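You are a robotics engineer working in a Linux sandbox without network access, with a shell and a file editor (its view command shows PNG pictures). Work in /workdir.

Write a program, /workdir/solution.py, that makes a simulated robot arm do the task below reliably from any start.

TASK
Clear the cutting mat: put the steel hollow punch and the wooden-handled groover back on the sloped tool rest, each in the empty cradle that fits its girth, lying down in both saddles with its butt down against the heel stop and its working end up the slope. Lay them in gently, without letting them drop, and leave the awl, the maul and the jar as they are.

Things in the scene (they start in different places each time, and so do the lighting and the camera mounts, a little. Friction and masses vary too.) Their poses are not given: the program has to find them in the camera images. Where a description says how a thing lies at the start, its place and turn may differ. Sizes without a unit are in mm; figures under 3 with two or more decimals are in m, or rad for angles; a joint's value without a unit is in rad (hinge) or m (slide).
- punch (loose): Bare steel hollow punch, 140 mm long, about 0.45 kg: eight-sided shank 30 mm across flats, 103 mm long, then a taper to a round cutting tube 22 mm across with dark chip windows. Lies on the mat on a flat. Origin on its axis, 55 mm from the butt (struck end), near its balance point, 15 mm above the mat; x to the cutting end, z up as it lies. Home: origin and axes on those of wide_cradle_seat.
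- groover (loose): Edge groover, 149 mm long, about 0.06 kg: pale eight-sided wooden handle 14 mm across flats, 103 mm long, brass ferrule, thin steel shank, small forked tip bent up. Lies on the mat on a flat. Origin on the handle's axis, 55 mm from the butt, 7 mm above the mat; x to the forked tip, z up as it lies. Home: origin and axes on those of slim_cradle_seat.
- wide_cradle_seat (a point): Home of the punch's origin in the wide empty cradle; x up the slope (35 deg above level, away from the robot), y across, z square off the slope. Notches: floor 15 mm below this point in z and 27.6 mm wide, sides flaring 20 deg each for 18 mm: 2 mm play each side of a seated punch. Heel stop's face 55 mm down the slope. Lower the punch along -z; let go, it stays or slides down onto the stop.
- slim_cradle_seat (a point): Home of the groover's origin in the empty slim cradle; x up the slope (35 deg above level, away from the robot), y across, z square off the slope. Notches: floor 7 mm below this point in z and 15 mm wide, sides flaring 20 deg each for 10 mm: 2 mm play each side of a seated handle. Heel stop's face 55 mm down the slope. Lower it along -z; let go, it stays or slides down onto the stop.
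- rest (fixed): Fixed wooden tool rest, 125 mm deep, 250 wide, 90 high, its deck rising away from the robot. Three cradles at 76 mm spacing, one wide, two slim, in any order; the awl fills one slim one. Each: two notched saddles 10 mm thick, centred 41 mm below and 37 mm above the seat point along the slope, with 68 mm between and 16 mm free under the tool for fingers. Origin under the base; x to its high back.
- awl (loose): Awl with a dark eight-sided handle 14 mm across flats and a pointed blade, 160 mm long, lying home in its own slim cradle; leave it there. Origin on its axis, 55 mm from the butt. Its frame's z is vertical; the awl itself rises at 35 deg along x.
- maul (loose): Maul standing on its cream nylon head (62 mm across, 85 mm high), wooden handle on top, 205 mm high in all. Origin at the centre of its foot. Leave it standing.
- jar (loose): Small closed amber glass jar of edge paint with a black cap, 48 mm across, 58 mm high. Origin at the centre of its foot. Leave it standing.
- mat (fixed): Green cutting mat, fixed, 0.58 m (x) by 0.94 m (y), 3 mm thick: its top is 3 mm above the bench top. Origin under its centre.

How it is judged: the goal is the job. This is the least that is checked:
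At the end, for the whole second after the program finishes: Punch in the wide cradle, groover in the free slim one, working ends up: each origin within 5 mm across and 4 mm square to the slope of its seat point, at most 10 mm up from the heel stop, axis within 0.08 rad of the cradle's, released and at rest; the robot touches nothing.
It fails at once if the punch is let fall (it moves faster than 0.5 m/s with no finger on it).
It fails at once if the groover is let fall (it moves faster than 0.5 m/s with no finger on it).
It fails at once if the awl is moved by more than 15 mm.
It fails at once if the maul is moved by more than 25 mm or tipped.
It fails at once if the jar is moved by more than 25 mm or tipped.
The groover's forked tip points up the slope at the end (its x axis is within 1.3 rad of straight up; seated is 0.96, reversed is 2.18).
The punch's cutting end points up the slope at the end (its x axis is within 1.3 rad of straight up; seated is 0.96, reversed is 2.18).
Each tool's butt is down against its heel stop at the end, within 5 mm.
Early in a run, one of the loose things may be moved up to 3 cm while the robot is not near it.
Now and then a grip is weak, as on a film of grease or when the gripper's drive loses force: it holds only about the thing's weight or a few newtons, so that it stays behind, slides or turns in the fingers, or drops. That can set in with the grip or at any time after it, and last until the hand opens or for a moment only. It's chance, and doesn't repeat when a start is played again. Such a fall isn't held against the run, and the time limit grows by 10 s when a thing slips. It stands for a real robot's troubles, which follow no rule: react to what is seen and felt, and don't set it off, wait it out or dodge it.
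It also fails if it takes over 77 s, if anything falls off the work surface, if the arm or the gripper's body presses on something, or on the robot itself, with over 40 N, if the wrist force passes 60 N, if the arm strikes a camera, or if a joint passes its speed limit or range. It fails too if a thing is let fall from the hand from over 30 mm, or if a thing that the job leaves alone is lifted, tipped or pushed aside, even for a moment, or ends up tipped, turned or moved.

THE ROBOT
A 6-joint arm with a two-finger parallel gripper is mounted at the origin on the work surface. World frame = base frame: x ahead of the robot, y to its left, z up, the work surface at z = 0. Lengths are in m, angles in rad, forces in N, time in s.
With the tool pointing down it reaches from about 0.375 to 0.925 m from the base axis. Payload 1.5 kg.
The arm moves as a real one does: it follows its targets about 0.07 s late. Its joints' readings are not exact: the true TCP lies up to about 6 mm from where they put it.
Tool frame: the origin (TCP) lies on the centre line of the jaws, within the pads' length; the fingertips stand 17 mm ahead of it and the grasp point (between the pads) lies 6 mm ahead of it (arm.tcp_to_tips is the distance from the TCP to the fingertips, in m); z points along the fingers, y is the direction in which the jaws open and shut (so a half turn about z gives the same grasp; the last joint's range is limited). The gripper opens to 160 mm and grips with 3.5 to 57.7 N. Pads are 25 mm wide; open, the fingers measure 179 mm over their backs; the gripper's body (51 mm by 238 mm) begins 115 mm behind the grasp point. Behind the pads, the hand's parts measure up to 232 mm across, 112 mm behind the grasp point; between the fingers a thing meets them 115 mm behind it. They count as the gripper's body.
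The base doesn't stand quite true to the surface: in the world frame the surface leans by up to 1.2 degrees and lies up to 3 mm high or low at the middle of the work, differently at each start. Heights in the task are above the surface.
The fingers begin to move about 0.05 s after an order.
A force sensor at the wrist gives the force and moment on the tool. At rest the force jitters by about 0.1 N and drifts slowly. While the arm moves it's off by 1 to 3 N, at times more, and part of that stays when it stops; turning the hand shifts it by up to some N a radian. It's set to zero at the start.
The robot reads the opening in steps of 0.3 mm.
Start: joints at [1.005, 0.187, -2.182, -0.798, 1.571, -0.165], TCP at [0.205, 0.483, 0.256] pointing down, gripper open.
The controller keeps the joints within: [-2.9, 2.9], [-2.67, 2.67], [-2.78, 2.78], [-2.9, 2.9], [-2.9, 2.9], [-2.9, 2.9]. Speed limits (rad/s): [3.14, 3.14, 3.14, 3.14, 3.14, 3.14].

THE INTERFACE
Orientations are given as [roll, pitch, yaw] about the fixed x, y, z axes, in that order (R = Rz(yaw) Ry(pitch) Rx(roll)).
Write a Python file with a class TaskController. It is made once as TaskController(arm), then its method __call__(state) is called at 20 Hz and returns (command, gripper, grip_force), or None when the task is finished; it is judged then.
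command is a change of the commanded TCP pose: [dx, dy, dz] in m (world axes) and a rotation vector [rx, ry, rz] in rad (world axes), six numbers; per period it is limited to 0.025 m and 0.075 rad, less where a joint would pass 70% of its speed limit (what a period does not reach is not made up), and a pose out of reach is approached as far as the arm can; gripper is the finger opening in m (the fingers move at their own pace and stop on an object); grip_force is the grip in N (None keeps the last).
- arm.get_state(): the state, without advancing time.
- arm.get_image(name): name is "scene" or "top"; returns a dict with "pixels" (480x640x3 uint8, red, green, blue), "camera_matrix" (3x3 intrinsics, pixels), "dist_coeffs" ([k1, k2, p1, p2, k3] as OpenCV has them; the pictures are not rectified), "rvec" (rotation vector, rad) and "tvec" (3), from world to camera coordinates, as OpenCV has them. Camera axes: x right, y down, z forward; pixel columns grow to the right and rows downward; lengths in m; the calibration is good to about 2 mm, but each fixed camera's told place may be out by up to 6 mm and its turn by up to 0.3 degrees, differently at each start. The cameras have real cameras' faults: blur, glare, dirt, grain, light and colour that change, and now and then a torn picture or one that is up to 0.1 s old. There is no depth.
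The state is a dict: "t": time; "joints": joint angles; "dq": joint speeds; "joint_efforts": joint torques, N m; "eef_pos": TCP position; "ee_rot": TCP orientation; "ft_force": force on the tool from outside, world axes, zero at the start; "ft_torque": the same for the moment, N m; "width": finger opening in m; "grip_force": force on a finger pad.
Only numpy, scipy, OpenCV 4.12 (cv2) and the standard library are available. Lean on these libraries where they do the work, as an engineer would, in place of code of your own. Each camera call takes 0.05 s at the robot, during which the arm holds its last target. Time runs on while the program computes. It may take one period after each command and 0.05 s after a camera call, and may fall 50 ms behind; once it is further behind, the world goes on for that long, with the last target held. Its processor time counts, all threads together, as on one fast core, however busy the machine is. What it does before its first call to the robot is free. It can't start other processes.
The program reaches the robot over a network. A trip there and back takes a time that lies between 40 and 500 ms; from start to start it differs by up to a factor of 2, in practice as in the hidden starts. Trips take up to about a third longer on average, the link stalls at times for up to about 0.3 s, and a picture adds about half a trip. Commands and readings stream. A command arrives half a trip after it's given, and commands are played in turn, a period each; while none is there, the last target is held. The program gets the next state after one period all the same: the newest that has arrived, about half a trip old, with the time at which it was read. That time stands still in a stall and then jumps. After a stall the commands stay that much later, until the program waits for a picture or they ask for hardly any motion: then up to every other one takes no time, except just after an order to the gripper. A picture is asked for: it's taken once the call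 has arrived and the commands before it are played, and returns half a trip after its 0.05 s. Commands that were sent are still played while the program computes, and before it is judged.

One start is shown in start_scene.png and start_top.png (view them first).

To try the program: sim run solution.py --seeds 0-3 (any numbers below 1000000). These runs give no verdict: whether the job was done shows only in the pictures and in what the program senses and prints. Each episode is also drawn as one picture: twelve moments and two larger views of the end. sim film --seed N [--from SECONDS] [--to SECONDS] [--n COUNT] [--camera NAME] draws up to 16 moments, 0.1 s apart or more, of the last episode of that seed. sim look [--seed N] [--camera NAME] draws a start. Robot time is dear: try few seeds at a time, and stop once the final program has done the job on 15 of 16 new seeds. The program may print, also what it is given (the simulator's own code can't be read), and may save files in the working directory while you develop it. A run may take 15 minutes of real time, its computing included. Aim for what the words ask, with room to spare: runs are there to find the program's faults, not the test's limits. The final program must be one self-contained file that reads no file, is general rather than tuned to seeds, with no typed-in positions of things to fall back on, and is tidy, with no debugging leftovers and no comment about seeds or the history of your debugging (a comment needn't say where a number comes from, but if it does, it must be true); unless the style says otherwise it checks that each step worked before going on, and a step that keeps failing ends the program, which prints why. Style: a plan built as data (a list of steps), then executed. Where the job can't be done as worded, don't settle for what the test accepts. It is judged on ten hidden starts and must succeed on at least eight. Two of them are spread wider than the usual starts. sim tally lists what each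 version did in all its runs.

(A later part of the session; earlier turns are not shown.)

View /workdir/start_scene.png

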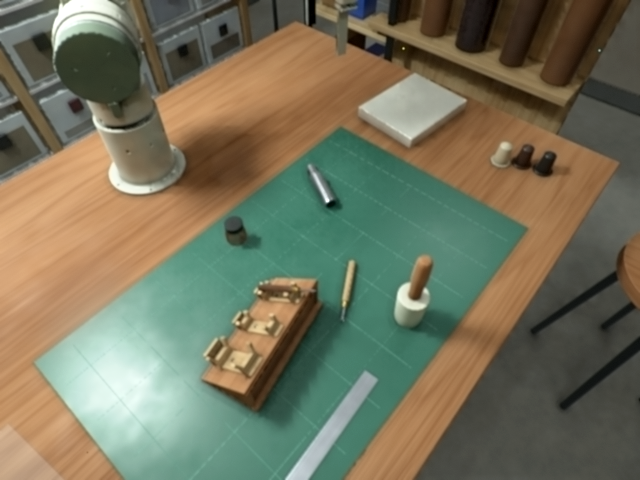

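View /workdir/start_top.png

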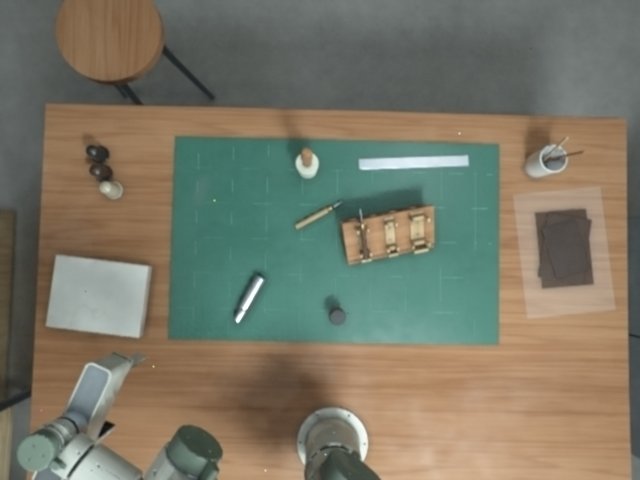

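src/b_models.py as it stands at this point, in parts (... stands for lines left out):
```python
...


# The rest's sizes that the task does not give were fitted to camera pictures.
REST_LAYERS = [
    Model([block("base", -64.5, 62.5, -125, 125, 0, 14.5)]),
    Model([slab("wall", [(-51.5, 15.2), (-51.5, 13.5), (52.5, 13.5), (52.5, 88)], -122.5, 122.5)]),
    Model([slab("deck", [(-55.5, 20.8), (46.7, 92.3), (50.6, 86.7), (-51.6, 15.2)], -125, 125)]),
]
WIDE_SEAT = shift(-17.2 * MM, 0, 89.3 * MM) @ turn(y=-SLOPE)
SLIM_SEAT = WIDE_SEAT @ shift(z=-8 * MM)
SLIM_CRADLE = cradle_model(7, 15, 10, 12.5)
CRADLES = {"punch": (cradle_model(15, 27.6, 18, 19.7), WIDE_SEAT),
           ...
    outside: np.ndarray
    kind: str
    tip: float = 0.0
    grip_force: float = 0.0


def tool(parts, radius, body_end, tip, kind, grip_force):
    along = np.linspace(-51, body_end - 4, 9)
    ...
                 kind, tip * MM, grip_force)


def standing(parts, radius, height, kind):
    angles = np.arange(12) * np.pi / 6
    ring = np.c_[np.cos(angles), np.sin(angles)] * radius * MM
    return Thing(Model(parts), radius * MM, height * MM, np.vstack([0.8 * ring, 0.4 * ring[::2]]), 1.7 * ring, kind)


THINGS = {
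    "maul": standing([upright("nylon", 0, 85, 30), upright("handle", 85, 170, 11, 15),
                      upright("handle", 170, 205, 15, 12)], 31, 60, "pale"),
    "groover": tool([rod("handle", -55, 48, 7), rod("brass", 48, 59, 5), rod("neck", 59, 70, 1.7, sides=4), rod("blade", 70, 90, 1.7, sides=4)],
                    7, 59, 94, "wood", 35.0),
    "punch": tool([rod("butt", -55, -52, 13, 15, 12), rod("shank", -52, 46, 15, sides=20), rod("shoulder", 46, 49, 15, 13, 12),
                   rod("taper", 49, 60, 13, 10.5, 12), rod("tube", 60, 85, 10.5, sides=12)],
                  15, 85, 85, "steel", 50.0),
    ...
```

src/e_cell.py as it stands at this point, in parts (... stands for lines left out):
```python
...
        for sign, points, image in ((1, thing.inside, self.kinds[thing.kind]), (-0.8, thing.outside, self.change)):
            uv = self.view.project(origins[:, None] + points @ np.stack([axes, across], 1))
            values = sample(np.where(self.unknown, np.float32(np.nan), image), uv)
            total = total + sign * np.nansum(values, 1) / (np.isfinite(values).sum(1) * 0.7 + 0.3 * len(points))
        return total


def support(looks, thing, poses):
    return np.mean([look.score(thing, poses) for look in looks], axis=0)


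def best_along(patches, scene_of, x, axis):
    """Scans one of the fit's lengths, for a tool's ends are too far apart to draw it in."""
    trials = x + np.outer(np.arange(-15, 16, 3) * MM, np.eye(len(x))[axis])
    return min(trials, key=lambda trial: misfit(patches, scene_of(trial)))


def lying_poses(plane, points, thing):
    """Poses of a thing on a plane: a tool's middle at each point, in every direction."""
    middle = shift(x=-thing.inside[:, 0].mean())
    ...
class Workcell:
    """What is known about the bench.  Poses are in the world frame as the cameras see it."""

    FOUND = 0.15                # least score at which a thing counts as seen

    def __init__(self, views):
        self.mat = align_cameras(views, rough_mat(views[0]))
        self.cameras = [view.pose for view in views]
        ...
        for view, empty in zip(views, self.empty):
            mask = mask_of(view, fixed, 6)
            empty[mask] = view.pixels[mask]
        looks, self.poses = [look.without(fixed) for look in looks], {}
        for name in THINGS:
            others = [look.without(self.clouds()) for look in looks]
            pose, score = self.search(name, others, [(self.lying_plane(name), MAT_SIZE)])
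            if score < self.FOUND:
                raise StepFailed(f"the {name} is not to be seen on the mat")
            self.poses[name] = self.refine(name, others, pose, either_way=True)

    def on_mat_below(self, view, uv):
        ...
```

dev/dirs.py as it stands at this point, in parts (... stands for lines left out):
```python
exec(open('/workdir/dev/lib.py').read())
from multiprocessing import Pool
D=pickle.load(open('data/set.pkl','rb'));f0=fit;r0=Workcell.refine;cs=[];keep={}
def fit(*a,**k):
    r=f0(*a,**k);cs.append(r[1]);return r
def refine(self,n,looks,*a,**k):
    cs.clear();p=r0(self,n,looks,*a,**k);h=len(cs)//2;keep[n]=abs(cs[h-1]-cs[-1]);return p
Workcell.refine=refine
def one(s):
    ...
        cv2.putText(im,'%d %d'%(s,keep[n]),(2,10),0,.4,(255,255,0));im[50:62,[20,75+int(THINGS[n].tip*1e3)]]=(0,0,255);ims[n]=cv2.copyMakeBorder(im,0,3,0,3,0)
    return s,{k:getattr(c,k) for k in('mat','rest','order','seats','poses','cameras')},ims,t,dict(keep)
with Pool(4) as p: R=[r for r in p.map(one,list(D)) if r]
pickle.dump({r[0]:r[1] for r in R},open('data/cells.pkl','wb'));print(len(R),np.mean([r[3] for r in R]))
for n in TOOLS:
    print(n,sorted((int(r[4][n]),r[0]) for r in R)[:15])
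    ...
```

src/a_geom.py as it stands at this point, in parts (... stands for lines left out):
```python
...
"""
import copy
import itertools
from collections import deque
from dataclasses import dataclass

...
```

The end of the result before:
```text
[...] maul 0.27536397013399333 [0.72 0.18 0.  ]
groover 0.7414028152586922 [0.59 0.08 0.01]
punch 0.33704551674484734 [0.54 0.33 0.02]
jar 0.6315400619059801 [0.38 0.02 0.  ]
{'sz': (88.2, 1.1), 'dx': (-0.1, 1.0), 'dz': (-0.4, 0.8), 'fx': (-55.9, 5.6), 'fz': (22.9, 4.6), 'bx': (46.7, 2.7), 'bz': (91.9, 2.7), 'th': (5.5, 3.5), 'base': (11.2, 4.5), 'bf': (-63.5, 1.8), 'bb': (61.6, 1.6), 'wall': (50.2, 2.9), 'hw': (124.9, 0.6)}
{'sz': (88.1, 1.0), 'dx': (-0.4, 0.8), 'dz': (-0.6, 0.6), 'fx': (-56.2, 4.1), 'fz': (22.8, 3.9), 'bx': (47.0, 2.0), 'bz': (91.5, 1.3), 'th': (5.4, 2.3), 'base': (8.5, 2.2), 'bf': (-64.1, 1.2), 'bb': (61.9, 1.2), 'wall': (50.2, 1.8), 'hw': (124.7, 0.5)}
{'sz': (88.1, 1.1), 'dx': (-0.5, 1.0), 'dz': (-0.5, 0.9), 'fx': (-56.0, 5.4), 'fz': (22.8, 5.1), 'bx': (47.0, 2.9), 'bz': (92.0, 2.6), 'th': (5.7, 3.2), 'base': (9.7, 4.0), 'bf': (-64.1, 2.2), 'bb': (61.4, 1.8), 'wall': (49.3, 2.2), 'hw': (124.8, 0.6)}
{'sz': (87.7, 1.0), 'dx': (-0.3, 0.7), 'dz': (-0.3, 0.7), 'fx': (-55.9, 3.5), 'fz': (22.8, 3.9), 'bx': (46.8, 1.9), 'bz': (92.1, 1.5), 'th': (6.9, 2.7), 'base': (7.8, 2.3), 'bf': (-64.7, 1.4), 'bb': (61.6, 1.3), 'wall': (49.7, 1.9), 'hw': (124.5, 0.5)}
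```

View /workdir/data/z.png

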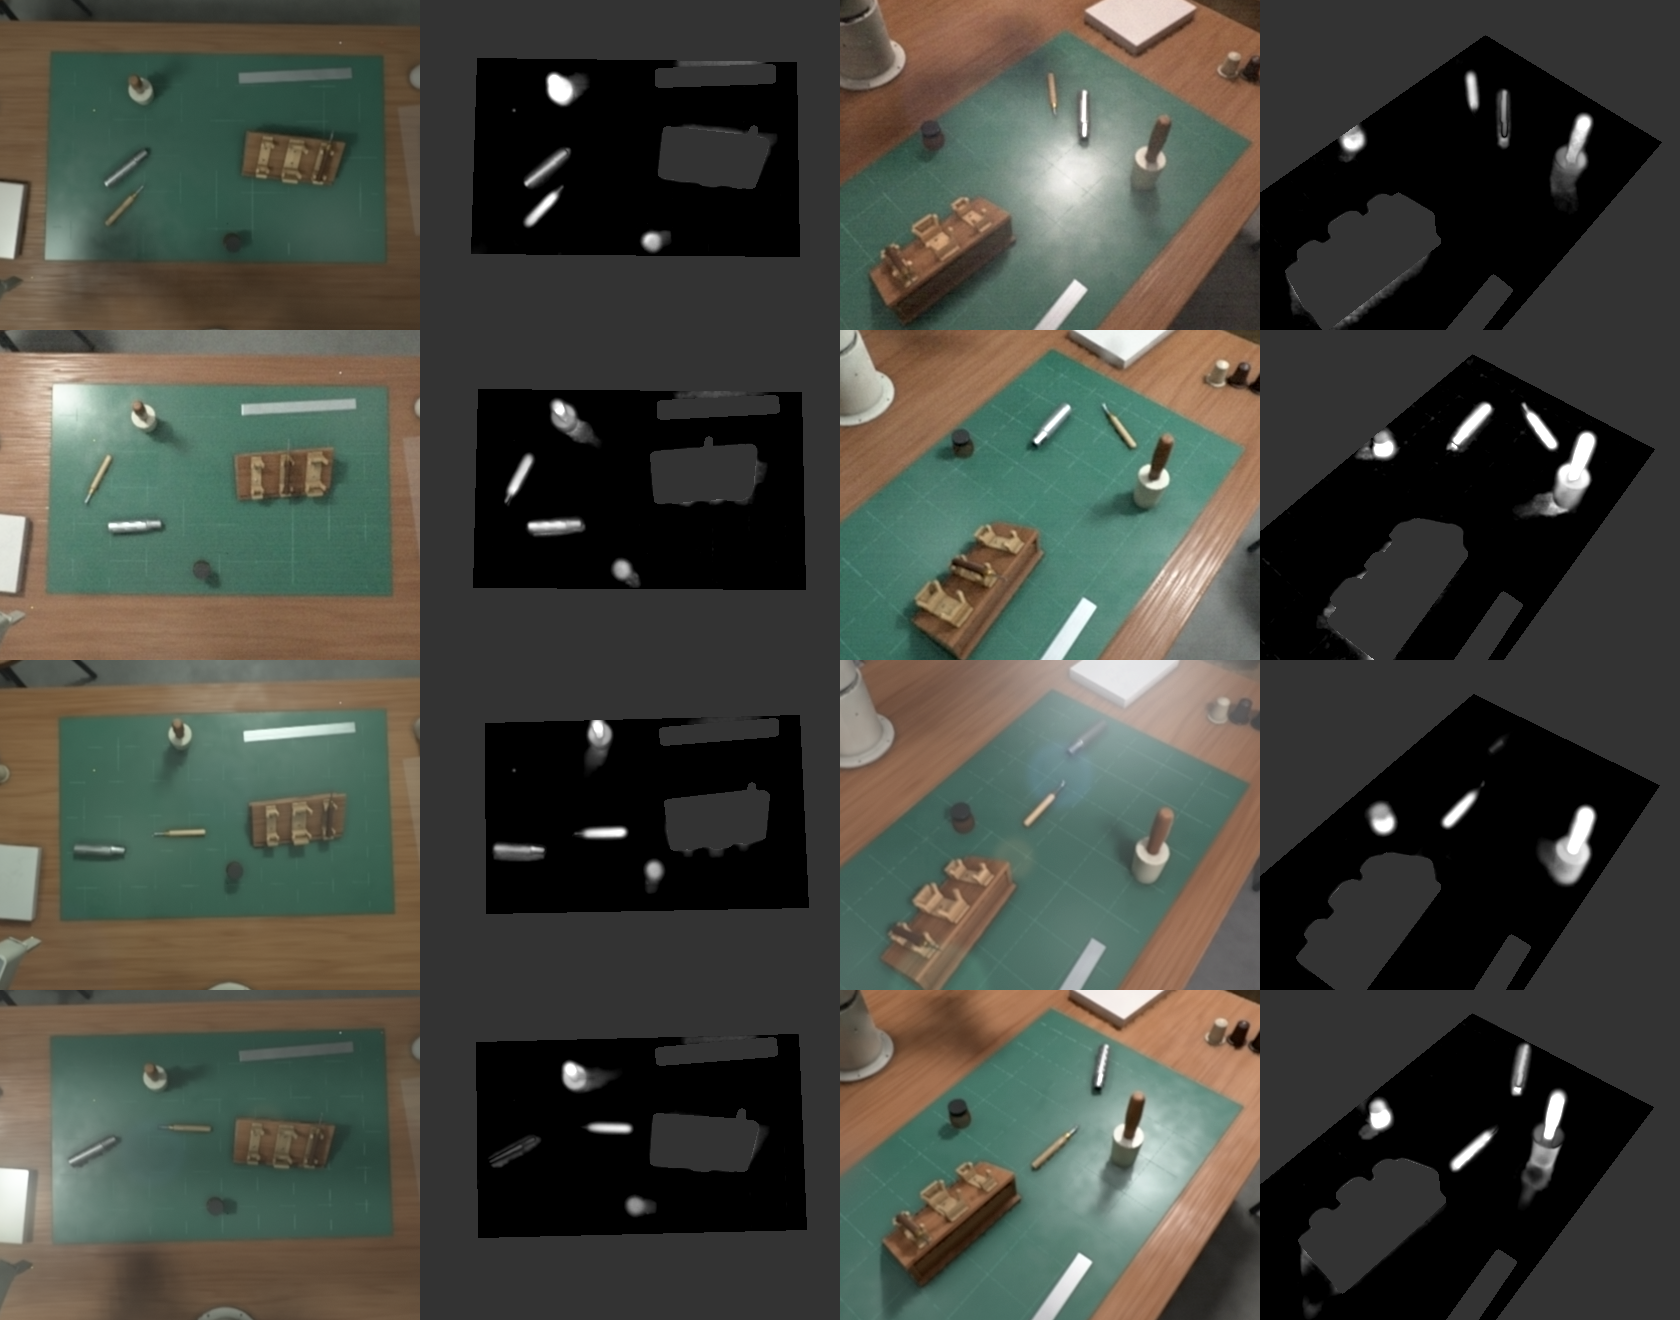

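```bash
cd /workdir; python3 - <<'E'
s=open('src/b_models.py').read()
a=s.index("REST_LAYERS = [");b=s.index("SLIM_SEAT =")
s=s[:a]+'''REST_LAYERS = [
    Model([block("base", -64, 61.5, -125, 125, 0, 9)]),
    Model([slab("wall", [(-52.5, 17.5), (-52.5, 8), (50, 8), (50, 87)], -122.5, 122.5)]),
    Model([slab("deck", [(-56, 22.5), (47, 92), (50.5, 87), (-52.5, 17.5)], -125, 125)]),
]
WIDE_SEAT = shift(-17.2 * MM, 0, 88 * MM) @ turn(y=-SLOPE)
'''+s[b:]
a=s.index('    "punch": tool(');b=s.index('    "jar": st');c=s.index('}\nTOOLS')
s=s[:a]+s[b:c]+s[a:b]+s[c:]
s=s.replace("    grip_force: float = 0.0\n","    grip_force: float = 0.0\n    handle: tuple = ()          # heights at which an upright wooden handle shows\n")
s=s.replace("def standing(parts, radius, height, kind):","def standing(parts, radius, height, kind, handle=()):")
s=s.replace("    return Thing(Model(parts), radius * MM, height * MM, np.vstack([0.8 * ring, 0.4 * ring[::2]]), 1.7 * ring, kind)","    return Thing(Model(parts), radius * MM, height * MM, np.vstack([0.8 * ring, 0.4 * ring[::2]]), 1.7 * ring,\n                 kind, handle=handle)")
s=s.replace('31, 60, "pale")','31, 60, "pale", (0.13, 0.15, 0.17, 0.19))')
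open('src/b_models.py','w').write(s)

s=open('src/e_cell.py').read()
s=s.replace('''0.3 * len(points))
        return total''','''0.3 * len(points))
        if thing.handle:
            uv = self.view.project(poses[:, None, :3, 3] + np.outer(thing.handle, [0, 0, 1]))
            total += 0.5 * np.nan_to_num(sample(self.kinds["wood"] * ~self.unknown, uv)).mean(1)
        return total''')
s=s.replace("        looks, self.poses = [look.without(fixed) for look in looks], {}\n","        looks, self.poses, self.sureness = [look.without(fixed) for look in looks], {}, {}\n")
s=s.replace("self.poses[name] = self.refine(name, others, pose, either_way=True)","self.refine(name, others, pose)")
s=s[:s.index("    def refine")]+'''    def refine(self, name, looks, pose, on_mat=True, sureness=0.0):
        """Fits a thing's model to the pictures from a rough pose, and notes where it is.

        A tool is tried either way round; `sureness` is the evidence already had for the
        way that `pose` points.
        """
        thing = THINGS[name]
        starts = [pose, reversed_tool(thing, pose)] if thing.tip and sureness < self.SURE else [pose]
        patches = [Patch(look, [entry for start in starts for entry in thing_scene(name, start)]) for look in looks]
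        free = [0, 1] if not thing.tip else [0, 1, 5] if on_mat else [0, 1, 5, 2, 4]
        basis, steps = np.eye(6)[free], np.array([MM, MM, MM, 0.02, 0.02, 0.02])[free]
        costs, poses = [], []
        for start in starts:
            def scene_of(x):
                return thing_scene(name, start @ nudge(x @ basis))
            x, cost = fit(patches, scene_of, steps, 10 * steps, rounds=4)
            if thing.tip:
                x, cost = fit(patches, scene_of, steps, 10 * steps, best_along(patches, scene_of, x, 0))
            costs.append(cost)
            poses.append(start @ nudge(x @ basis))
        self.poses[name] = poses[self.decide_direction(name, costs, sureness)]

    def decide_direction(self, name, costs, sureness):
        """0 for the way a tool was thought to point, 1 for the other way round."""
        lead = sureness + costs[-1] - costs[0]
        self.sureness[name] = abs(lead)
        return int(lead < 0)

    def on_mat(self, name):
        local = inv(self.lying_plane(name)) @ self.poses[name]
        return abs(local[2, 3]) < 6 * MM and abs(local[2, 0]) < 0.1

    def follow(self, name, looks, reach=0.05):
        """Finds a thing again on the mat near where it was; False if it isn't there."""
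        thing, old = THINGS[name], self.poses[name]
        looks = [look.without(self.clouds(but=name)) for look in looks]
        steps = np.arange(-reach, reach + MM, 5 * MM)
        poses = np.tile([turn(z=a) for a in (np.arange(-8, 9) * 0.08 if thing.tip else [0])], (len(steps) ** 2, 1, 1, 1))
        poses[..., :2, 3] = np.array(list(itertools.product(steps, steps)))[:, None]
        poses = poses.reshape(-1, 4, 4)
        scores = support(looks, thing, old @ poses)
        best, stay = np.argmax(scores), support(looks, thing, old[None])[0]
        if scores[best] > max(stay + 0.08, self.FOUND):
            self.refine(name, looks, old @ poses[best], sureness=self.sureness[name])
        elif thing.tip and stay > self.FOUND / 2:
            self.refine(name, looks, old, sureness=self.sureness[name])
        return scores[best] > self.FOUND / 2

    def locate(self, name, looks):
        """Finds a tool wherever it lies: in its cradle, on the rest, the mat or the bench."""
        thing, seat = THINGS[name], self.seats[name]
        looks = [look.without(self.clouds(but=name)) for look in looks]
        deck = self.rest @ WIDE_SEAT @ shift(z=thing.radius)
        planes = [(self.lying_plane(name), MAT_SIZE + 0.2)]
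        planes += [(deck @ shift(z=z * MM), (0.2, 0.3)) for z in (-34, -16, 2)]
        pose, score = self.search(name, looks, planes)
        cradled = seat @ np.array([shift(x=x * MM) for x in range(0, 30, 5)])
        scores = support(looks, thing, cradled)
        if scores.max() > score - 0.08 and (scores.max() > self.FOUND or score < self.FOUND):
            self.refine(name, looks, cradled[np.argmax(scores)], on_mat=False, sureness=self.sureness[name])
        elif score > self.FOUND:
            self.refine(name, looks, pose, on_mat=rest_gap(self.rest, pose[:3, 3]) > 0.08)
        return max(score, scores.max()) > self.FOUND / 2

    def find_in_hand(self, name, looks, hand, width, held):
        """Sees a tool in the fingers, given the hand's pose as read and the tool's pose in it.

        Returns the shift from the hand as read to the hand as seen, and the tool's pose in
        the hand.  The tool can only have slid and turned between the pads.
        """
        thing = THINGS[name]

        def in_hand(x, start):
            return start @ turn(y=x[5]) @ shift(x=x[3], z=x[4])

        def scene_of(x, start=held):
            seen = shift(*x[:3]) @ hand
            tool_pose = seen @ in_hand(x, start)
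            return finger_scene(seen, width) + [(thing.model, tool_pose, seen[:3, 3])]

        def settle_on(patches, x, start):
            def scene(x):
                return scene_of(x, start)
            x, _ = fit(patches, scene, steps, spread, x, rounds=3)
            return (*fit(patches, scene, steps, spread, best_along(patches, scene, x, 3)), start)

        steps = np.array([MM, MM, MM, MM, MM, 0.02])
        spread = np.array([3 * MM, 3 * MM, 3 * MM, 8 * MM, 0.5 * MM, 0.02])
        patches = [Patch(look, scene_of(np.zeros(6)), 14) for look in looks]
        x = np.zeros(6)
        for axis in (1, 0, 2):
            x = best_along(patches, scene_of, x, axis, 9 * MM)
        x, _, _ = found = settle_on(patches, x, held)

        seen = shift(*x[:3]) @ hand
        fingers = scene_clouds(finger_scene(seen, width))
        slips = held @ np.array([turn(y=a) for a in np.arange(-1.7, 1.71, 0.1)])[:, None] @ np.array(
            [shift(x=d * MM) for d in range(-45, 46, 5)])
        slips = np.r_[slips.reshape(-1, 4, 4), in_hand(x, held)[None]]
        scores = support([look.without(fingers) for look in looks], thing, seen @ slips)
        rivals = []
        if scores.max() > scores[-1] + 0.08:
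            rivals.append(slips[np.argmax(scores)])
        if self.sureness[name] < self.SURE:
            rivals.append(reversed_tool(thing, in_hand(x, held)))
        for start in rivals:
            both = scene_of(*found[::2]) + thing_scene(name, seen @ start)
            patches = [Patch(look, both) for look in looks]
            rival = settle_on(patches, np.r_[x[:3], 0, 0, 0], start)
            costs = [misfit(patches, scene_of(*entry[::2])) for entry in (found, rival)]
            end_for_end = start[:3, 0] @ held[:3, 0] < -0.9
            if self.decide_direction(name, costs, self.sureness[name]) if end_for_end else costs[1] < costs[0]:
                found = rival
        return found[0][:3], in_hand(*found[::2])


'''
s=s.replace("    FOUND = 0.15                # least score at which a thing counts as seen\n","    FOUND = 0.15                # least score at which a thing counts as seen\n    SURE = 500                  # lead in misfit at which a tool's direction is settled\n")
a=s.index("def best_along");b=s.index("def lying_poses")
s=s[:a]+s[b:]
open('src/e_cell.py','w').write(s)
s=open('src/d_fit.py').read()
s+='''def best_along(patches, scene_of, x, axis, reach=15 * MM):
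    """Scans one of a fit's lengths, over more than the fit alone would bridge."""
    trials = x + np.outer(np.arange(-reach, reach + MM, 3 * MM), np.eye(len(x))[axis])
    return min(trials, key=lambda trial: misfit(patches, scene_of(trial)))


'''
open('src/d_fit.py','w').write(s)
E
cat > src/f_plan.py <<'E'
# ---------------------------------------------------------------- planning grasps and paths

ABOVE_STOP = 6 * MM             # a tool is lowered this far up the slope, then slid down
OVER_SEAT = shift(x=ABOVE_STOP, z=50 * MM)
TIP_CLEARANCE = 1.2 * MM        # of the fingertips over the mat, in a grasp
JAW_PLAY = 32 * MM              # opening beyond a tool's girth, going down over it


def rest_gap(rest, points):
    """Distance from a hull round the rest and its cradles."""
    x, y, z = np.moveaxis(apply(inv(rest), points), -1, 0)
    over_cradles = apply(inv(rest @ WIDE_SEAT), points)[..., 2] - 4 * MM
    return np.max([np.abs(y) - 0.125, -0.076 - x, x - 0.063, z - 0.118, over_cradles], axis=0)


def standing_gap(pose, radius, height, points):
    offset = points - pose[:3, 3]
    return np.maximum(np.hypot(offset[..., 0], offset[..., 1]) - radius, offset[..., 2] - height)


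def lying_gap(pose, radius, tip, points):
    local = apply(inv(pose), points)
    local[..., 0] -= np.clip(local[..., 0], BUTT + radius, tip - radius)
    return np.linalg.norm(local, axis=-1) - radius


BODY_POINTS = np.array([point for point in itertools.product(
    BODY[:, 0], np.linspace(*BODY[:, 1], 13), np.linspace(*BODY[:, 2], 4))])
FINGER_POINTS = np.array([point for point in itertools.product(
    (-FINGER_HALF_WIDTH, FINGER_HALF_WIDTH), (-1, 1), np.linspace(-0.1, FINGERTIP, 6))])


class Planner:
    """Finds grasps and paths for one tool that keep clear of everything else."""

    BODY_MARGIN = 10 * MM
    COMFORT = 12 * MM
    TRAVEL_GAPS = {"maul": 0.04, "jar": 0.03, "rest": 0.02, "awl": 0.025, "tool": 0.025}

    def __init__(self, cell, name):
        self.cell, self.name, self.thing = cell, name, THINGS[name]

    def gaps(self, joints, width, held=None):
        """For each obstacle, its distance from the hand and its load at each joint vector."""
        points = [BODY_POINTS, FINGER_POINTS * [1, width / 2 + 0.01, 1]]
        radii = [self.BODY_MARGIN, 0]
        if held is not None:
            points.append(apply(held, np.outer(np.linspace(BUTT, self.thing.tip, 9), [1, 0, 0])))
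            radii.append(self.thing.radius)
        radii = np.r_[np.repeat(radii, list(map(len, points))), np.full(5, 0.065)]
        points, link = np.vstack(points), np.outer(np.linspace(0, WRIST, 5), [1, 0, 0])
        cloud = np.array([np.vstack([apply(frames[4], points), apply(frames[2], link)])
                          for frames in map(arm_frames, joints)])
        cell = self.cell
        other = next(name for name in TOOLS if name != self.name)
        gaps = {"maul": np.minimum(standing_gap(cell.poses["maul"], 0.031, 0.085, cloud),
                                   standing_gap(cell.poses["maul"], 0.017, 0.205, cloud)),
                "jar": standing_gap(cell.poses["jar"], 0.024, 0.058, cloud),
                "rest": rest_gap(cell.rest, cloud),
                "awl": lying_gap(cell.seats["awl"], 7 * MM, 0.105, cloud),
                "tool": lying_gap(cell.poses[other], THINGS[other].radius, THINGS[other].tip, cloud)}
        return {obstacle: (gap - radii).min(1) for obstacle, gap in gaps.items()}

    def room(self, hands, width, held=None, at_rest=False):
        """The least gap over some hand poses; -1 if one of them is out of reach."""
        joints = [joints_for(hand) for hand in hands]
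        if any(q is None for q in joints) or np.ptp(joints, axis=0).max() > 1.5:
            return -1.0
        return min(gap.min() for obstacle, gap in self.gaps(joints, width, held).items()
                   if not (at_rest and obstacle == "rest"))

    def grasp(self, along, lean, flipped):
        """The tool's pose in a hand that leans towards its working end and grips it at `along`."""
        depth = (self.thing.radius - TIP_CLEARANCE - FINGER_HALF_WIDTH * abs(np.sin(lean))) / np.cos(lean)
        return inv(shift(x=along) @ turn(y=lean) @ DOWN @ turn(z=np.pi * flipped) @ shift(z=depth - FINGERTIP))

    @staticmethod
    def way_in(pose, held):
        """Hand poses from high over a lying tool down to its grasp."""
        near = pose @ shift(z=0.04) @ inv(held)
        return [shift(z=0.075) @ near, shift(z=0.035) @ near, near, pose @ inv(held)]

    def room_to_seat(self, held):
        """The least gap with a tool held so on its way into its cradle; -1 if it can't go in."""
        pads = apply(inv(held), corners((-FINGER_HALF_WIDTH, 0, -0.005), (FINGER_HALF_WIDTH, 0, FINGERTIP)))
        if pads[:, 0].min() < -32 * MM or pads[:, 0].max() > 25 * MM or pads[:, 2].min() < -self.thing.radius - 8 * MM:
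            return -1.0
        if held[2, 2] > -0.75:
            return -1.0
        seat = self.cell.seats[self.name]
        over = seat @ OVER_SEAT @ inv(held)
        return self.room([shift(z=0.05) @ over, over, seat @ inv(held)], 2 * self.thing.radius + 0.016, at_rest=True)

    def best_grasp(self, pose, at_rest=False, direct_only=False):
        """The best way to take a lying tool, if possible one that also suits its cradle."""
        options = [(abs(along) * 25 + abs(lean) + 0.05 * (lean < 0) + 0.02 * flipped, along, lean, flipped)
                   for along in (0, -0.01, 0.008) for lean in (0, 0.15, 0.3, 0.45, 0.6, -0.15, -0.3, -0.45, -0.6)
                   for flipped in (0, 1)]
        best, least = None, np.inf
        for cost, *grasp in sorted(options):
            if cost >= least:
                break
            held = self.grasp(*grasp)
            room = self.room(self.way_in(pose, held), 2 * self.thing.radius + JAW_PLAY, at_rest=at_rest)
            if room < 0:
                continue
            seating = self.room_to_seat(held)
            if seating < 0 and direct_only:
                continue
            cost += 5 if seating < 0 else 60 * max(0, self.COMFORT - seating)
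            cost += 60 * max(0, self.COMFORT - room)
            if cost < least:
                best, least = held, cost
        return best

    def resting_place(self, hand, held):
        """A free pose on the mat to lay the tool down in, from which it can go to its cradle."""
        plane = self.cell.lying_plane(self.name)
        now = inv(plane) @ hand @ held
        grid = [(x, y) for x in np.arange(-0.15, 0.16, 0.05) for y in np.arange(-0.35, 0.36, 0.05)]
        turns = np.arange(-3, 3.1, 0.5)
        options = [(5 * np.hypot(*(np.subtract(xy, now[:2, 3]))) + abs(a) / 3, *xy, heading(now) + a)
                   for xy in grid for a in turns]
        lean = np.arctan2(-held[2, 0], -held[2, 2])
        tilt = turn(y=np.clip(lean, -0.8, 0.8) - lean)
        width, plain = 2 * self.thing.radius + JAW_PLAY, self.grasp(0, 0, 0)
        for _, *place in sorted(options):
            pose = plane @ planar(*place)
            if (self.room(self.way_in(pose, plain), width, plain) > 0.03
                    and self.room(self.way_in(pose @ tilt, held), width, held) > 0.02):
                return pose, pose @ tilt @ inv(held)
        raise StepFailed(f"there is no free place to lay the {self.name} down")

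    def route(self, start, goal, width, held=None):
        """Joint vectors, one per period: up, across at the lowest safe height, and down."""
        best, most = None, -np.inf
        for height in (0.0, 0.14, 0.17, 0.2, 0.24, 0.28, 0.33):
            rise, fall = (straight(end, shift(z=max(0, height - end[2, 3])) @ end) for end in (start, goal))
            if rise is None or fall is None:
                continue
            joints = timed([*rise, *np.linspace(rise[-1], fall[-1], 12), *fall[::-1]], 0.45)
            gaps = self.gaps(np.r_[joints[::2], joints[-1:]], width, held)
            spare = min(gap.min() - min(self.TRAVEL_GAPS[obstacle], gap[0], gap[-1]) for obstacle, gap in gaps.items())
            if spare > most:
                best, most = joints, spare
            if spare > -2 * MM:
                break
        if most < -12 * MM:
            raise StepFailed("there is no clear path")
        return best


def straight(start, goal):
    """Joint vectors along a straight line between two hand poses, or None if out of reach."""
    move, swing = goal[:3, 3] - start[:3, 3], rotvec(inv(start) @ goal)
    joints = [joints_for(shift(*u * move) @ start @ turn(*u * swing))
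              for u in np.linspace(0, 1, 2 + int(np.linalg.norm(move) / 0.02))]
    return None if any(q is None for q in joints) else joints


def timed(joints, speed):
    """Resamples a joint path at the control rate, with smooth starts, corners and stops."""
    joints, hands = np.array(joints), [arm_frames(q)[4] for q in joints]
    spans = [max(np.abs(q1 - q0).max() / 1.7, np.linalg.norm(b[:3, 3] - a[:3, 3]) / speed,
                 np.linalg.norm(rotvec(inv(a) @ b)) / 1.35, 1e-6)
             for q0, q1, a, b in zip(joints, joints[1:], hands, hands[1:])]
    times, window = np.r_[0, np.cumsum(spans)], np.hanning(11)[1:-1]
    ticks = np.arange(1 - len(window), times[-1] / PERIOD + len(window)) * PERIOD
    return np.array([np.convolve(np.interp(ticks, times, angles), window / window.sum(), "valid")
                     for angles in joints.T]).T[1:]


E
cat > src/g_task.py <<'E'
# ---------------------------------------------------------------- moving and feeling
#
# Whatever takes robot time is a generator that yields one command per period.

class ToolLost(StepFailed):
    """The tool is no longer between the fingers."""


class Robot:
    """Motion, touch and gripper, in poses as the joints' readings give them."""

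    def __init__(self, arm):
        self.arm = arm
        self.target = arm_frames(START_JOINTS)[4]
        self.states = deque([arm.get_state()], maxlen=12)
        self.opening, self.grip_force = 0.06, 20.0
        self.girth = None           # of what is being held
        self.moved = True

    def update(self, state):
        if state["t"] > self.states[-1]["t"]:
            self.states.append(state)

    @property
    def state(self):
        return self.states[-1]

    @property
    def hand(self):
        return arm_frames(self.state["joints"])[4]

    def force_jump(self):
        """The force less its recent level, which leaves the sensor's drift out."""
        forces = [state["ft_force"] for state in self.states]
        return forces[-1] - np.median(forces[:8], axis=0)

    def go(self, target):
        if self.girth and self.state["width"] < self.girth - 4 * MM:
            self.girth = None
            raise ToolLost("it slipped out of the fingers")
        command = np.r_[target[:3, 3] - self.target[:3, 3], rotvec(target @ inv(self.target))]
        self.moved |= bool(np.abs(command).max() > 1e-6)
        self.target = target
        yield command, self.opening, self.grip_force

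    def wait(self, periods, until=lambda: False):
        for _ in range(periods):
            yield from self.go(self.target)
            if until():
                return True
        return False

    def settle(self):
        """Waits for the arm to stand at its target; adopts its pose if it stops elsewhere."""
        def still():
            return np.ptp([state["eef_pos"] for state in list(self.states)[-4:]], axis=0).max() < 0.5 * MM

        def there():
            error = inv(self.target) @ self.hand
            return still() and np.linalg.norm(error[:3, 3]) < 2 * MM and np.linalg.norm(rotvec(error)) < 0.01

        yield from self.wait(3)
        if not (yield from self.wait(36, there)) and still():
            self.target = self.hand

    def follow(self, joints):
        """Plays a timed joint path; backs off and fails if the hand runs into something."""
        for q in joints:
            yield from self.go(arm_frames(q)[4])
            if np.linalg.norm(self.force_jump()) > 15:
                yield from self.jump(arm_frames(self.states[-4]["joints"])[4])
                raise StepFailed("the hand ran into something")

    def jump(self, goal):
        """Takes the target back to a pose nearby as fast as the controller allows."""
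        start = self.target
        move, swing = goal[:3, 3] - start[:3, 3], rotvec(inv(start) @ goal)
        count = 1 + int(max(np.linalg.norm(move) / 0.02, np.linalg.norm(swing) / 0.06))
        for u in np.arange(1, count + 1) / count:
            yield from self.go(shift(*u * move) @ start @ turn(*u * swing))

    def glide(self, goals, speed):
        """Moves in straight lines through the given poses."""
        legs = [straight(a, b) for a, b in zip([self.target, *goals], goals)]
        if any(leg is None for leg in legs):
            raise StepFailed("the way is out of the arm's reach")
        yield from self.follow(timed(np.vstack(legs), speed))

    def feel(self, direction, distance, brisk=0.0, threshold=1.6):
        """Creeps along a direction until something is touched, and rests just at the touch.

        The first `brisk` of the distance is taken faster.  The target never runs far ahead
        of the arm, which bounds the force when the link stalls.  Returns the force of the
        touch, or None if the whole distance was free.
        """
        start, origin = self.target, self.state["eef_pos"]
        level = np.median([state["ft_force"] for state in list(self.states)[-4:]], axis=0)
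        sent, spare = 0.0, 8
        for _ in range(int(distance / (0.1 * MM)) + 40):
            speed = 0.018 if sent < brisk else 0.0045
            done = (self.state["eef_pos"] - origin) @ direction
            sent = max(sent, min(sent + speed * PERIOD, distance, done + 0.3 * speed + MM))
            yield from self.go(shift(*sent * direction) @ start)
            force, total = self.force_jump(), self.state["ft_force"] - level
            if np.linalg.norm(total) > threshold + 2.5:
                force = total
            if np.linalg.norm(force) > threshold and force @ direction < -0.3 * threshold:
                touch = shift(*(self.state["eef_pos"] - start[:3, 3]) @ direction * direction) @ start
                yield from self.jump(shift(*-0.4 * MM * direction) @ touch)
                yield from self.wait(9)
                return force
            spare -= sent >= distance
            if spare < 0:
                break
        return None

    def open(self, width):
        self.opening, self.girth = width, None
        if not (yield from self.wait(40, lambda: abs(self.state["width"] - width) < 4 * MM)):
            raise StepFailed("the fingers did not open")

    def close(self, girth, force):
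        def stopped():
            widths = [state["width"] for state in list(self.states)[-3:]]
            return np.ptp(widths) < 0.5 * MM and widths[-1] < girth + 12 * MM

        self.opening, self.grip_force = 0.0, force
        yield from self.wait(40, stopped)
        if abs(self.state["width"] - girth) > 3 * MM:
            raise StepFailed(f"the fingers closed to {self.state['width'] / MM:.0f} mm, not on its flats")
        self.girth = girth


# ---------------------------------------------------------------- the job

@dataclass(frozen=True)
class Step:
    """An action on a tool.  If it fails, the `remedy` actions run and the plan goes on at `resume`."""
    action: str
    tool: str = None
    remedy: tuple = ("lay_down", "park")
    resume: str = "locate"


def build_plan():
    plan = [Step("survey", remedy=(), resume="survey")]
    for name in TOOLS:
        plan += [Step("locate", name),
                 Step("approach", name),
                 Step("confirm", name),
                 Step("grip", name),
                 Step("lift", name),
                 Step("inspect", name),
                 Step("regrip", name),
                 Step("carry", name),
                 Step("align", name),
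                 Step("seat", name, remedy=(), resume="align"),
                 Step("release", name),
                 Step("park", name, remedy=(), resume="park"),
                 Step("check", name)]
    return plan + [Step("check", name) for name in TOOLS[:-1]]


class Job:
    """The plan's actions.  Each checks its own result, and may name the step to go on with."""

    CAMERAS = ("top", "scene")

    def __init__(self, robot):
        self.robot = robot
        self.cell = self.views = None
        self.held = None            # the tool's pose in the hand, planned or seen
        self.offset = np.zeros(3)   # from the hand as its joints read to the hand as seen
        self.height_felt = False

    def aim(self, hand):
        """The pose to command for the hand to be seen at `hand`."""
        return shift(*-self.offset) @ hand

    def looks(self):
        """Both cameras' pictures, taken anew if the arm has moved since the last."""
        robot = self.robot
        if robot.moved:
            yield from robot.settle()
            self.views = [View(robot.arm.get_image(name), pose) for name, pose in zip(self.CAMERAS, self.cell.cameras)]
            robot.update(robot.arm.get_state())
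            robot.moved = False
        hidden = [cloud + self.offset for cloud in arm_clouds(robot.state["joints"])]
        if robot.girth is None:
            hidden += scene_clouds(finger_scene(shift(*self.offset) @ robot.hand, robot.state["width"]))
        return self.cell.looks(self.views, hidden)

    def travel(self, name, goal):
        robot = self.robot
        load = self.held if robot.girth else None
        yield from robot.follow(Planner(self.cell, name).route(robot.target, goal, robot.girth or robot.opening, load))

    def choose_grasp(self, name):
        self.held = Planner(self.cell, name).best_grasp(self.cell.poses[name], not self.cell.on_mat(name))
        if self.held is None:
            raise StepFailed("there is no room to take hold of it")
        return [self.aim(hand) for hand in Planner.way_in(self.cell.poses[name], self.held)]

    def seat_error(self, name):
        """What is wrong with how the tool was last seen to lie in its cradle, if anything."""
        local = inv(self.cell.seats[name]) @ self.cell.poses[name]
        if np.any(np.abs(local[:3, 3]) > [4 * MM, 4.5 * MM, 4.5 * MM]) or local[0, 0] < np.cos(0.1):
            return "it lies %.0f, %.0f, %.0f mm and %.2f rad off its seat" % (
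                *local[:3, 3] / MM, np.arccos(np.clip(local[0, 0], -1, 1)))
        return None

    def survey(self, _):
        yield from self.robot.wait(1)
        shots = [[self.robot.arm.get_image(name) for name in self.CAMERAS] for _ in range(3)]
        self.views = [View(dict(a, pixels=np.maximum(np.minimum(a["pixels"], b["pixels"]), np.minimum(
            np.maximum(a["pixels"], b["pixels"]), c["pixels"])))) for a, b, c in zip(*shots)]
        self.cell = Workcell(self.views)
        self.robot.moved = False

    def locate(self, name):
        looks = yield from self.looks()
        if not self.cell.locate(name, looks):
            raise StepFailed("it is not to be seen")
        return None if self.seat_error(name) else "check"

    def approach(self, name):
        self.robot.opening = 2 * THINGS[name].radius + JAW_PLAY
        yield from self.travel(name, self.choose_grasp(name)[0])

    def confirm(self, name):
        """Looks again from close by, since things may have been moved in the meantime."""
        looks = yield from self.looks()
        for other in THINGS:
            if other not in TOOLS:
                self.cell.follow(other, looks)
        if self.cell.on_mat(name) and not self.cell.follow(name, looks):
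            raise StepFailed("it is no longer where it was")
        over = self.choose_grasp(name)[0]
        error = inv(self.robot.target) @ over
        if np.linalg.norm(error[:3, 3]) > 0.01 or np.linalg.norm(rotvec(error)) > 0.1:
            yield from self.travel(name, over)

    def grip(self, name):
        robot, thing, pose = self.robot, THINGS[name], self.cell.poses[name]
        way, up = [self.aim(hand) for hand in Planner.way_in(pose, self.held)], pose[:3, 2]
        on_mat, doubt = self.cell.on_mat(name), 5 * MM if self.height_felt else 10 * MM
        if on_mat:
            yield from robot.glide([*way[1:-1], shift(*doubt * up) @ way[-1]], 0.15)
            yield from robot.settle()
            if (yield from robot.feel(-up, 2 * doubt + 3 * MM)) is None:
                raise StepFailed("the fingertips did not find the mat")
            yield from robot.jump(shift(*(TIP_CLEARANCE - 0.3 * MM) * up) @ robot.target)
            self.offset += (way[-1] - robot.target)[:3, 3] @ up * up
            self.height_felt = True
        else:
            yield from robot.glide(way[1:-1], 0.15)
            yield from robot.settle()
            if (yield from robot.feel(-up, 0.04, brisk=0.035, threshold=2.5)) is not None:
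                if (robot.target - way[-1])[:3, 3] @ up > thing.radius:
                    raise StepFailed("the fingers could not get round it")
        yield from robot.close(2 * thing.radius, thing.grip_force)

    def lift(self, name):
        way = Planner.way_in(self.cell.poses[name], self.held)
        yield from self.robot.glide([self.aim(hand) for hand in way[-2::-1]], 0.2)

    def inspect(self, name):
        """Sees how the tool lies in the fingers, and where the fingers really are."""
        looks = yield from self.looks()
        yield from self.robot.wait(1)
        seen = shift(*self.offset) @ self.robot.hand
        error, self.held = self.cell.find_in_hand(name, looks, seen, self.robot.state["width"], self.held)
        self.offset += error

    def regrip(self, name):
        """Lays the tool down for another grasp if it can't go into its cradle as it is held."""
        if Planner(self.cell, name).room_to_seat(self.held) >= 0:
            return None
        yield from self.lay_down(name)
        return "approach"

    def carry(self, name):
        yield from self.travel(name, self.aim(self.cell.seats[name] @ OVER_SEAT @ inv(self.held)))

    def align(self, name):
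        """Lines the tool up over its cradle by sight, which cancels the cameras' and the arm's errors."""
        for _ in range(3):
            over = self.aim(self.cell.seats[name] @ OVER_SEAT @ inv(self.held))
            if not np.allclose(over, self.robot.target, atol=MM):
                yield from self.robot.glide([over], 0.1)
            before = self.held
            yield from self.inspect(name)
            if Planner(self.cell, name).room_to_seat(self.held) < 0:
                raise StepFailed("it has slipped too far in the fingers")
            if np.linalg.norm(rotvec(inv(before) @ self.held)) < 0.08:
                return
        raise StepFailed("it keeps turning in the fingers")

    def seat(self, name):
        """Feels the tool down into both saddles, then down the slope to the heel stop."""
        robot, seat = self.robot, self.cell.seats[name]
        uphill, across, up = seat[:3, :3].T
        home = self.aim(seat @ inv(self.held))
        mouth = THINGS[name].radius + 8 * MM

        def place():
            return (robot.target - home)[:3, 3] @ seat[:3, :3]

        yield from robot.glide([shift(*ABOVE_STOP * uphill + z * up) @ home for z in (mouth + 0.015, mouth)], 0.08)
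        yield from robot.settle()
        for _ in range(6):
            force = yield from robot.feel(-up, place()[2] + 4.5 * MM, brisk=place()[2] - 6 * MM)
            if force is None or abs(force @ across) < 0.5 * force @ up:
                break
            yield from robot.jump(shift(*np.sign(force @ across) * 1.3 * MM * across) @ robot.target)
            yield from robot.wait(8)
        if place()[2] > 4.5 * MM:
            raise StepFailed(f"it was stopped {place()[2] / MM:.0f} mm above its seat")
        for _ in range(3):
            yield from robot.jump(shift(*0.3 * MM * up) @ robot.target)
            force = yield from robot.feel(-uphill, place()[0] + 5 * MM, threshold=2.2)
            if force is None or place()[0] < 3.5 * MM:
                return
        raise StepFailed("it sticks before the heel stop")

    def release(self, name):
        robot = self.robot
        self.cell.poses[name] = self.cell.seats[name]
        yield from robot.open(2 * THINGS[name].radius + 0.018)
        yield from robot.glide([shift(*0.045 * self.cell.seats[name][:3, 2]) @ robot.target], 0.15)

    def lay_down(self, name):
        """Puts a tool that is still in the hand on a free part of the mat."""
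        robot, thing = self.robot, THINGS[name]
        if robot.girth is None:
            return
        if rest_gap(self.cell.rest, robot.target[:3, 3]) < 0.02:
            yield from robot.glide([shift(*0.04 * self.cell.seats[name][:3, 2]) @ robot.target], 0.1)
        pose, hand = Planner(self.cell, name).resting_place(robot.target, self.held)
        cloud = np.vstack(scene_clouds(thing_scene(name, hand @ self.held) + finger_scene(hand, robot.girth)))
        sunk = -apply(inv(self.cell.mat), cloud)[:, 2].min()
        yield from self.travel(name, self.aim(shift(z=sunk + 0.07) @ hand))
        yield from robot.glide([self.aim(shift(z=sunk + 7 * MM) @ hand)], 0.12)
        yield from robot.settle()
        down = -self.cell.mat[:3, 2]
        if sunk > 0.012:            # it hangs low: let it swing level in a light grip
            robot.grip_force = thing.grip_force / 3
            yield from robot.feel(down, sunk + 7 * MM, brisk=sunk, threshold=8)
        else:
            yield from robot.feel(down, sunk + 0.014)
        self.cell.poses[name] = pose
        yield from robot.open(2 * thing.radius + JAW_PLAY)
        yield from robot.glide([shift(z=0.06) @ robot.target], 0.2)

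    def park(self, name):
        """Takes the empty hand out of both cameras' way."""
        robot = self.robot
        if robot.opening == 0:
            yield from robot.open(2 * THINGS[name].radius + 0.018)
        height = apply(inv(self.cell.mat), robot.target[:3, 3])[2]
        if height < 0.07 or rest_gap(self.cell.rest, robot.target[:3, 3]) < 0.02:
            yield from robot.glide([robot.target @ shift(z=-0.05)], 0.15)
        yield from self.travel(name, arm_frames(START_JOINTS)[4])
        robot.moved = True

    def check(self, name):
        looks = yield from self.looks()
        if not self.cell.locate(name, looks):
            raise StepFailed("it is not to be seen in its cradle")
        if self.seat_error(name):
            raise StepFailed(self.seat_error(name))


class TaskController:
    """Runs the plan, with remedies for steps that fail."""

    TRIES = 4

    def __init__(self, arm):
        self.robot = Robot(arm)
        self.job = Job(self.robot)
        self.commands = self.execute(build_plan())

    def __call__(self, state):
        self.robot.update(state)
        return next(self.commands, None)

    def execute(self, plan):
        index, returns = 0, Counter()
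        while index < len(plan):
            step = plan[index]
            try:
                resume = yield from getattr(self.job, step.action)(step.tool)
                trouble = f"'{step.action}' keeps leading back to '{resume}'"
            except StepFailed as failure:
                trouble = f"'{step.action}' failed: {failure}"
                print(f"{self.robot.state['t']:.1f} s, {step.tool or 'bench'}: {trouble}")
                remedy = Step(step.action) if isinstance(failure, ToolLost) else step
                resume = remedy.resume
                yield from self.apply_remedy(remedy.remedy, step.tool)
            if resume is None:
                index += 1
                continue
            returns[step] += 1
            if returns[step] >= self.TRIES:
                print(f"Giving up on the {step.tool or 'job'}: {trouble}")
                if step.tool:
                    yield from self.apply_remedy(Step(step.action).remedy, step.tool)
                return
            index = [(other.action, other.tool) for other in plan].index((resume, step.tool))
        print(f"{self.robot.state['t']:.1f} s: both tools are seen in their cradles")

    def apply_remedy(self, actions, tool):
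        for action in actions:
            try:
                yield from getattr(self.job, action)(tool)
            except StepFailed as failure:
                print(f"{self.robot.state['t']:.1f} s, {tool}: '{action}' failed: {failure}")
E
sed -i 's/from collections import deque/from collections import Counter, deque/' src/a_geom.py
cat > dev/hook.py <<'E'


# ---- development instrumentation
import pickle as _pk, time as _tm, os as _os
_L=dict(states=[],shots=[],events=[])
class _Arm:
    def __init__(s,a): s.a=a
    def get_state(s): return s.a.get_state()
    def get_image(s,n):
        r=s.a.get_image(n);_L['shots'].append((n,r,s.a.get_state()));return r
def _p(*a):
    print(*a);_L['events'].append(' '.join(map(str,a)))
np.set_printoptions(precision=1,suppress=True,linewidth=200)
def _wrap(n):
    f=getattr(Job,n)
    def g(s,t):
        t0=s.robot.state['t'];c0=_tm.process_time();_L['tag']=n;h0=s.held
        _L.setdefault('calls',[]).append((n,t,len(_L['shots']),None if s.cell is None else {k:copy.deepcopy(v) for k,v in s.cell.__dict__.items() if k!='empty'},s.held,s.offset.copy()))
        r=yield from f(s,t)
        x=''
        if n=='survey': x=(s.cell.order,s.cell.rest[:2,3]*1e3,{k:int(v) for k,v in s.cell.sureness.items()})
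        if n in('locate','confirm'): x=(s.cell.poses[t][:3,3]*1e3,round(float(heading(s.cell.poses[t])),2))
        if n=='confirm': x=(*x,'lean %.2f flip %d'%(np.arctan2(-s.held[2,0],-s.held[2,2]),s.held[0,0]<0))
        if n=='grip': x=(s.offset*1e3,round(s.robot.state['width']*1e3,1))
        if n=='inspect': d=inv(h0)@s.held;x=('off',s.offset*1e3,'slid',d[:3,3]*1e3,'pitch %.3f'%rotvec(d)[1],'grip %.0f'%s.robot.state['grip_force'])
        if n=='seat': x=((s.robot.hand-s.aim(s.cell.seats[t]@inv(s.held)))[:3,3]@s.cell.seats[t][:3,:3]*1e3,_F[:])
        if n=='check': d=inv(s.cell.seats[t])@s.cell.poses[t];x=(d[:3,3]*1e3,rotvec(d)*1e3)
        _F.clear()
        if n not in('lift','release','align','approach','carry','park','regrip'): _p('%.1f-%.1f %s %s'%(t0,s.robot.state['t'],n,t),str(x).replace('array',''))
        return r
    setattr(Job,n,g)
for _n in 'survey locate approach confirm grip lift inspect regrip carry align seat release lay_down park check'.split(): _wrap(_n)
_F=[];_feel=Robot.feel
def _f(s,*a,**k):
    r=yield from _feel(s,*a,**k);_F.append(r);return r
Robot.feel=_f
_TC=TaskController
class TaskController(_TC):
    def __init__(s,arm): super().__init__(_Arm(arm))
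    def __call__(s,st):
        try: r=super().__call__(st)
        except Exception:
            import traceback;print(traceback.format_exc());r=None
        _L['states'].append(dict(st,tag=_L.get('tag'),target=s.robot.target))
        if r is None:
            fn='/workdir/data/run_%d.pkl'%(_tm.time_ns()//10**6%10**9);_pk.dump(_L,open(fn,'wb'));print(fn)
        return r
E
cat > build.sh <<'E'
cd /workdir; cat src/*.py > solution.py; cat solution.py dev/hook.py > dev/traced.py
E
sh build.sh; export OPENBLAS_NUM_THREADS=1; sed -i 's/cs.clear();p=r0(self,n,looks,\*a,\*\*k);h=len(cs)\/\/2;keep\[n\]=abs(cs\[h-1\]-cs\[-1\]);return p/r0(self,n,looks,*a,**k);keep[n]=self.sureness[n]/' dev/dirs.py; python3 dev/dirs.py
cat > dev/plantest.py <<'E'
exec(open('/workdir/dev/lib.py').read())
C=pickle.load(open('data/cells.pkl','rb'));from collections import Counter
cnt=Counter();T=[];tc=[]
for s,d in C.items():
    c=Workcell.__new__(Workcell);c.__dict__.update(d)
    for n in TOOLS:
        t=time.process_time();P=Planner(c,n);r=THINGS[n].radius;st=arm_frames(START_JOINTS)[4]
        try:
            h=P.best_grasp(c.poses[n])
            if h is None: print(s,n,'no grasp');continue
            lean=round(float(np.arctan2(-h[2,0],-h[2,2])),2);way=P.way_in(c.poses[n],h)
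            a=P.route(st,way[0],2*r+JAW_PLAY);rel=P.room_to_seat(h)<0
            cnt[lean,bool(h[0,0]<0),bool(rel)]+=1
            rm=P.room(way,2*r+JAW_PLAY)
            if rm<.012 or rel or lean: print(s,n,'lean',lean,'room %.3f seat %.3f'%(rm,P.room_to_seat(h)))
            if rel:
                p,hh=P.resting_place(way[0],h);P.route(way[0],shift(z=.07)@hh,2*r,h);print('  relay',(p-c.poses[n])[:2,3],wrap(heading(p)-heading(c.poses[n])));h=P.best_grasp(p);way=P.way_in(p,h);assert P.room_to_seat(h)>=0
            o=c.seats[n]@OVER_SEAT@inv(h);b=P.route(way[0],o,2*r,h);c.poses[n]=c.seats[n]
            e=P.route(c.seats[n]@shift(z=.045)@inv(h),st,2*r+.018);T.append([len(a),len(b),len(e),max(arm_frames(q)[4][2,3] for q in b)*2000])
        except StepFailed as e: print(s,n,e)
        tc.append(time.process_time()-t)
print(cnt,np.mean(T,0)/20,np.max(T,0)/20,np.mean(tc),np.max(tc))
E
python3 dev/plantest.py
```

```text
120 1.2953148193083333
punch [(674, 99), (776, 25), (864, 71), (962, 81), (1040, 75), (1078, 42), (1126, 9), (1133, 56), (1146, 69), (1193, 77), (1225, 110), (1293, 67), (1310, 21), (1331, 118), (1392, 106)]
groover [(7, 43), (134, 99), (182, 51), (190, 9), (202, 72), (300, 32), (304, 87), (304, 118), (365, 13), (377, 21), (414, 0), (453, 1), (469, 5), (501, 116), (506, 44)]
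rest z -0.874453935142647 0.8976367377201906
3 punch lean 0.6 room 0.008 seat 0.076
6 groover lean 0.3 room 0.017 seat 0.036
7 punch lean 0.15 room 0.019 seat 0.100
19 groover lean -0.0 room 0.183 seat -1.000
  relay [-0.02  0.  ] -0.5000000000125571
20 groover lean 0.3 room 0.021 seat 0.036
26 punch lean 0.15 room 0.013 seat 0.036
29 punch lean 0.0 room 0.003 seat 0.036
32 groover there is no clear path
33 groover lean 0.3 room 0.026 seat 0.036
34 punch there is no clear path
37 punch lean -0.15 room 0.010 seat 0.036
38 punch lean 0.0 room 0.011 seat 0.036
39 groover lean -0.15 room 0.001 seat -1.000
  relay [-0.    0.05] 0.4999999985747263
44 punch lean 0.15 room 0.022 seat 0.096
45 punch lean -0.0 room 0.010 seat 0.036
50 groover lean 0.15 room 0.012 seat 0.037
51 groover lean 0.15 room 0.015 seat 0.037
53 groover lean 0.0 room 0.005 seat 0.037
57 punch lean 0.0 room 0.012 seat 0.076
63 groover lean -0.15 room 0.011 seat 0.037
64 punch lean 0.15 room 0.010 seat 0.036
65 punch lean -0.0 room 0.018 seat -1.000
  relay [ 0.   -0.04] 0.5000000000179261
70 groover lean -0.3 room 0.003 seat 0.036
70 groover there is no clear path
81 groover lean -0.45 room 0.021 seat 0.044
86 groover lean 0.3 room 0.015 seat 0.044
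88 punch lean 0.15 room 0.063 seat 0.058
93 punch lean 0.3 room 0.012 seat 0.094
95 groover lean 0.45 room 0.023 seat 0.036
99 groover lean 0.15 room 0.012 seat 0.037
102 groover there is no clear path
106 punch lean -0.15 room 0.014 seat 0.036
107 groover lean 0.15 room 0.017 seat 0.037
110 punch lean 0.6 room 0.003 seat 0.036
111 punch there is no clear path
112 punch there is no clear path
113 punch lean 0.15 room 0.143 seat 0.036
116 punch lean 0.3 room 0.014 seat 0.059
Counter({(0.0, False, False): 200, (-0.0, True, False): 13, (0.15, False, False): 9, (0.3, False, False): 5, (-0.15, False, False): 3, (0.6, False, False): 2, (-0.0, True, True): 2, (-0.15, True, True): 1, (0.15, True, False): 1, (-0.3, True, False): 1, (-0.45, False, False): 1, (0.3, True, False): 1, (0.45, False, False): 1}) [ 1.8   2.26  2.47 20.87] [ 3.4   3.7   3.8  32.53] 0.04760572380416667 0.10836223899999986
```

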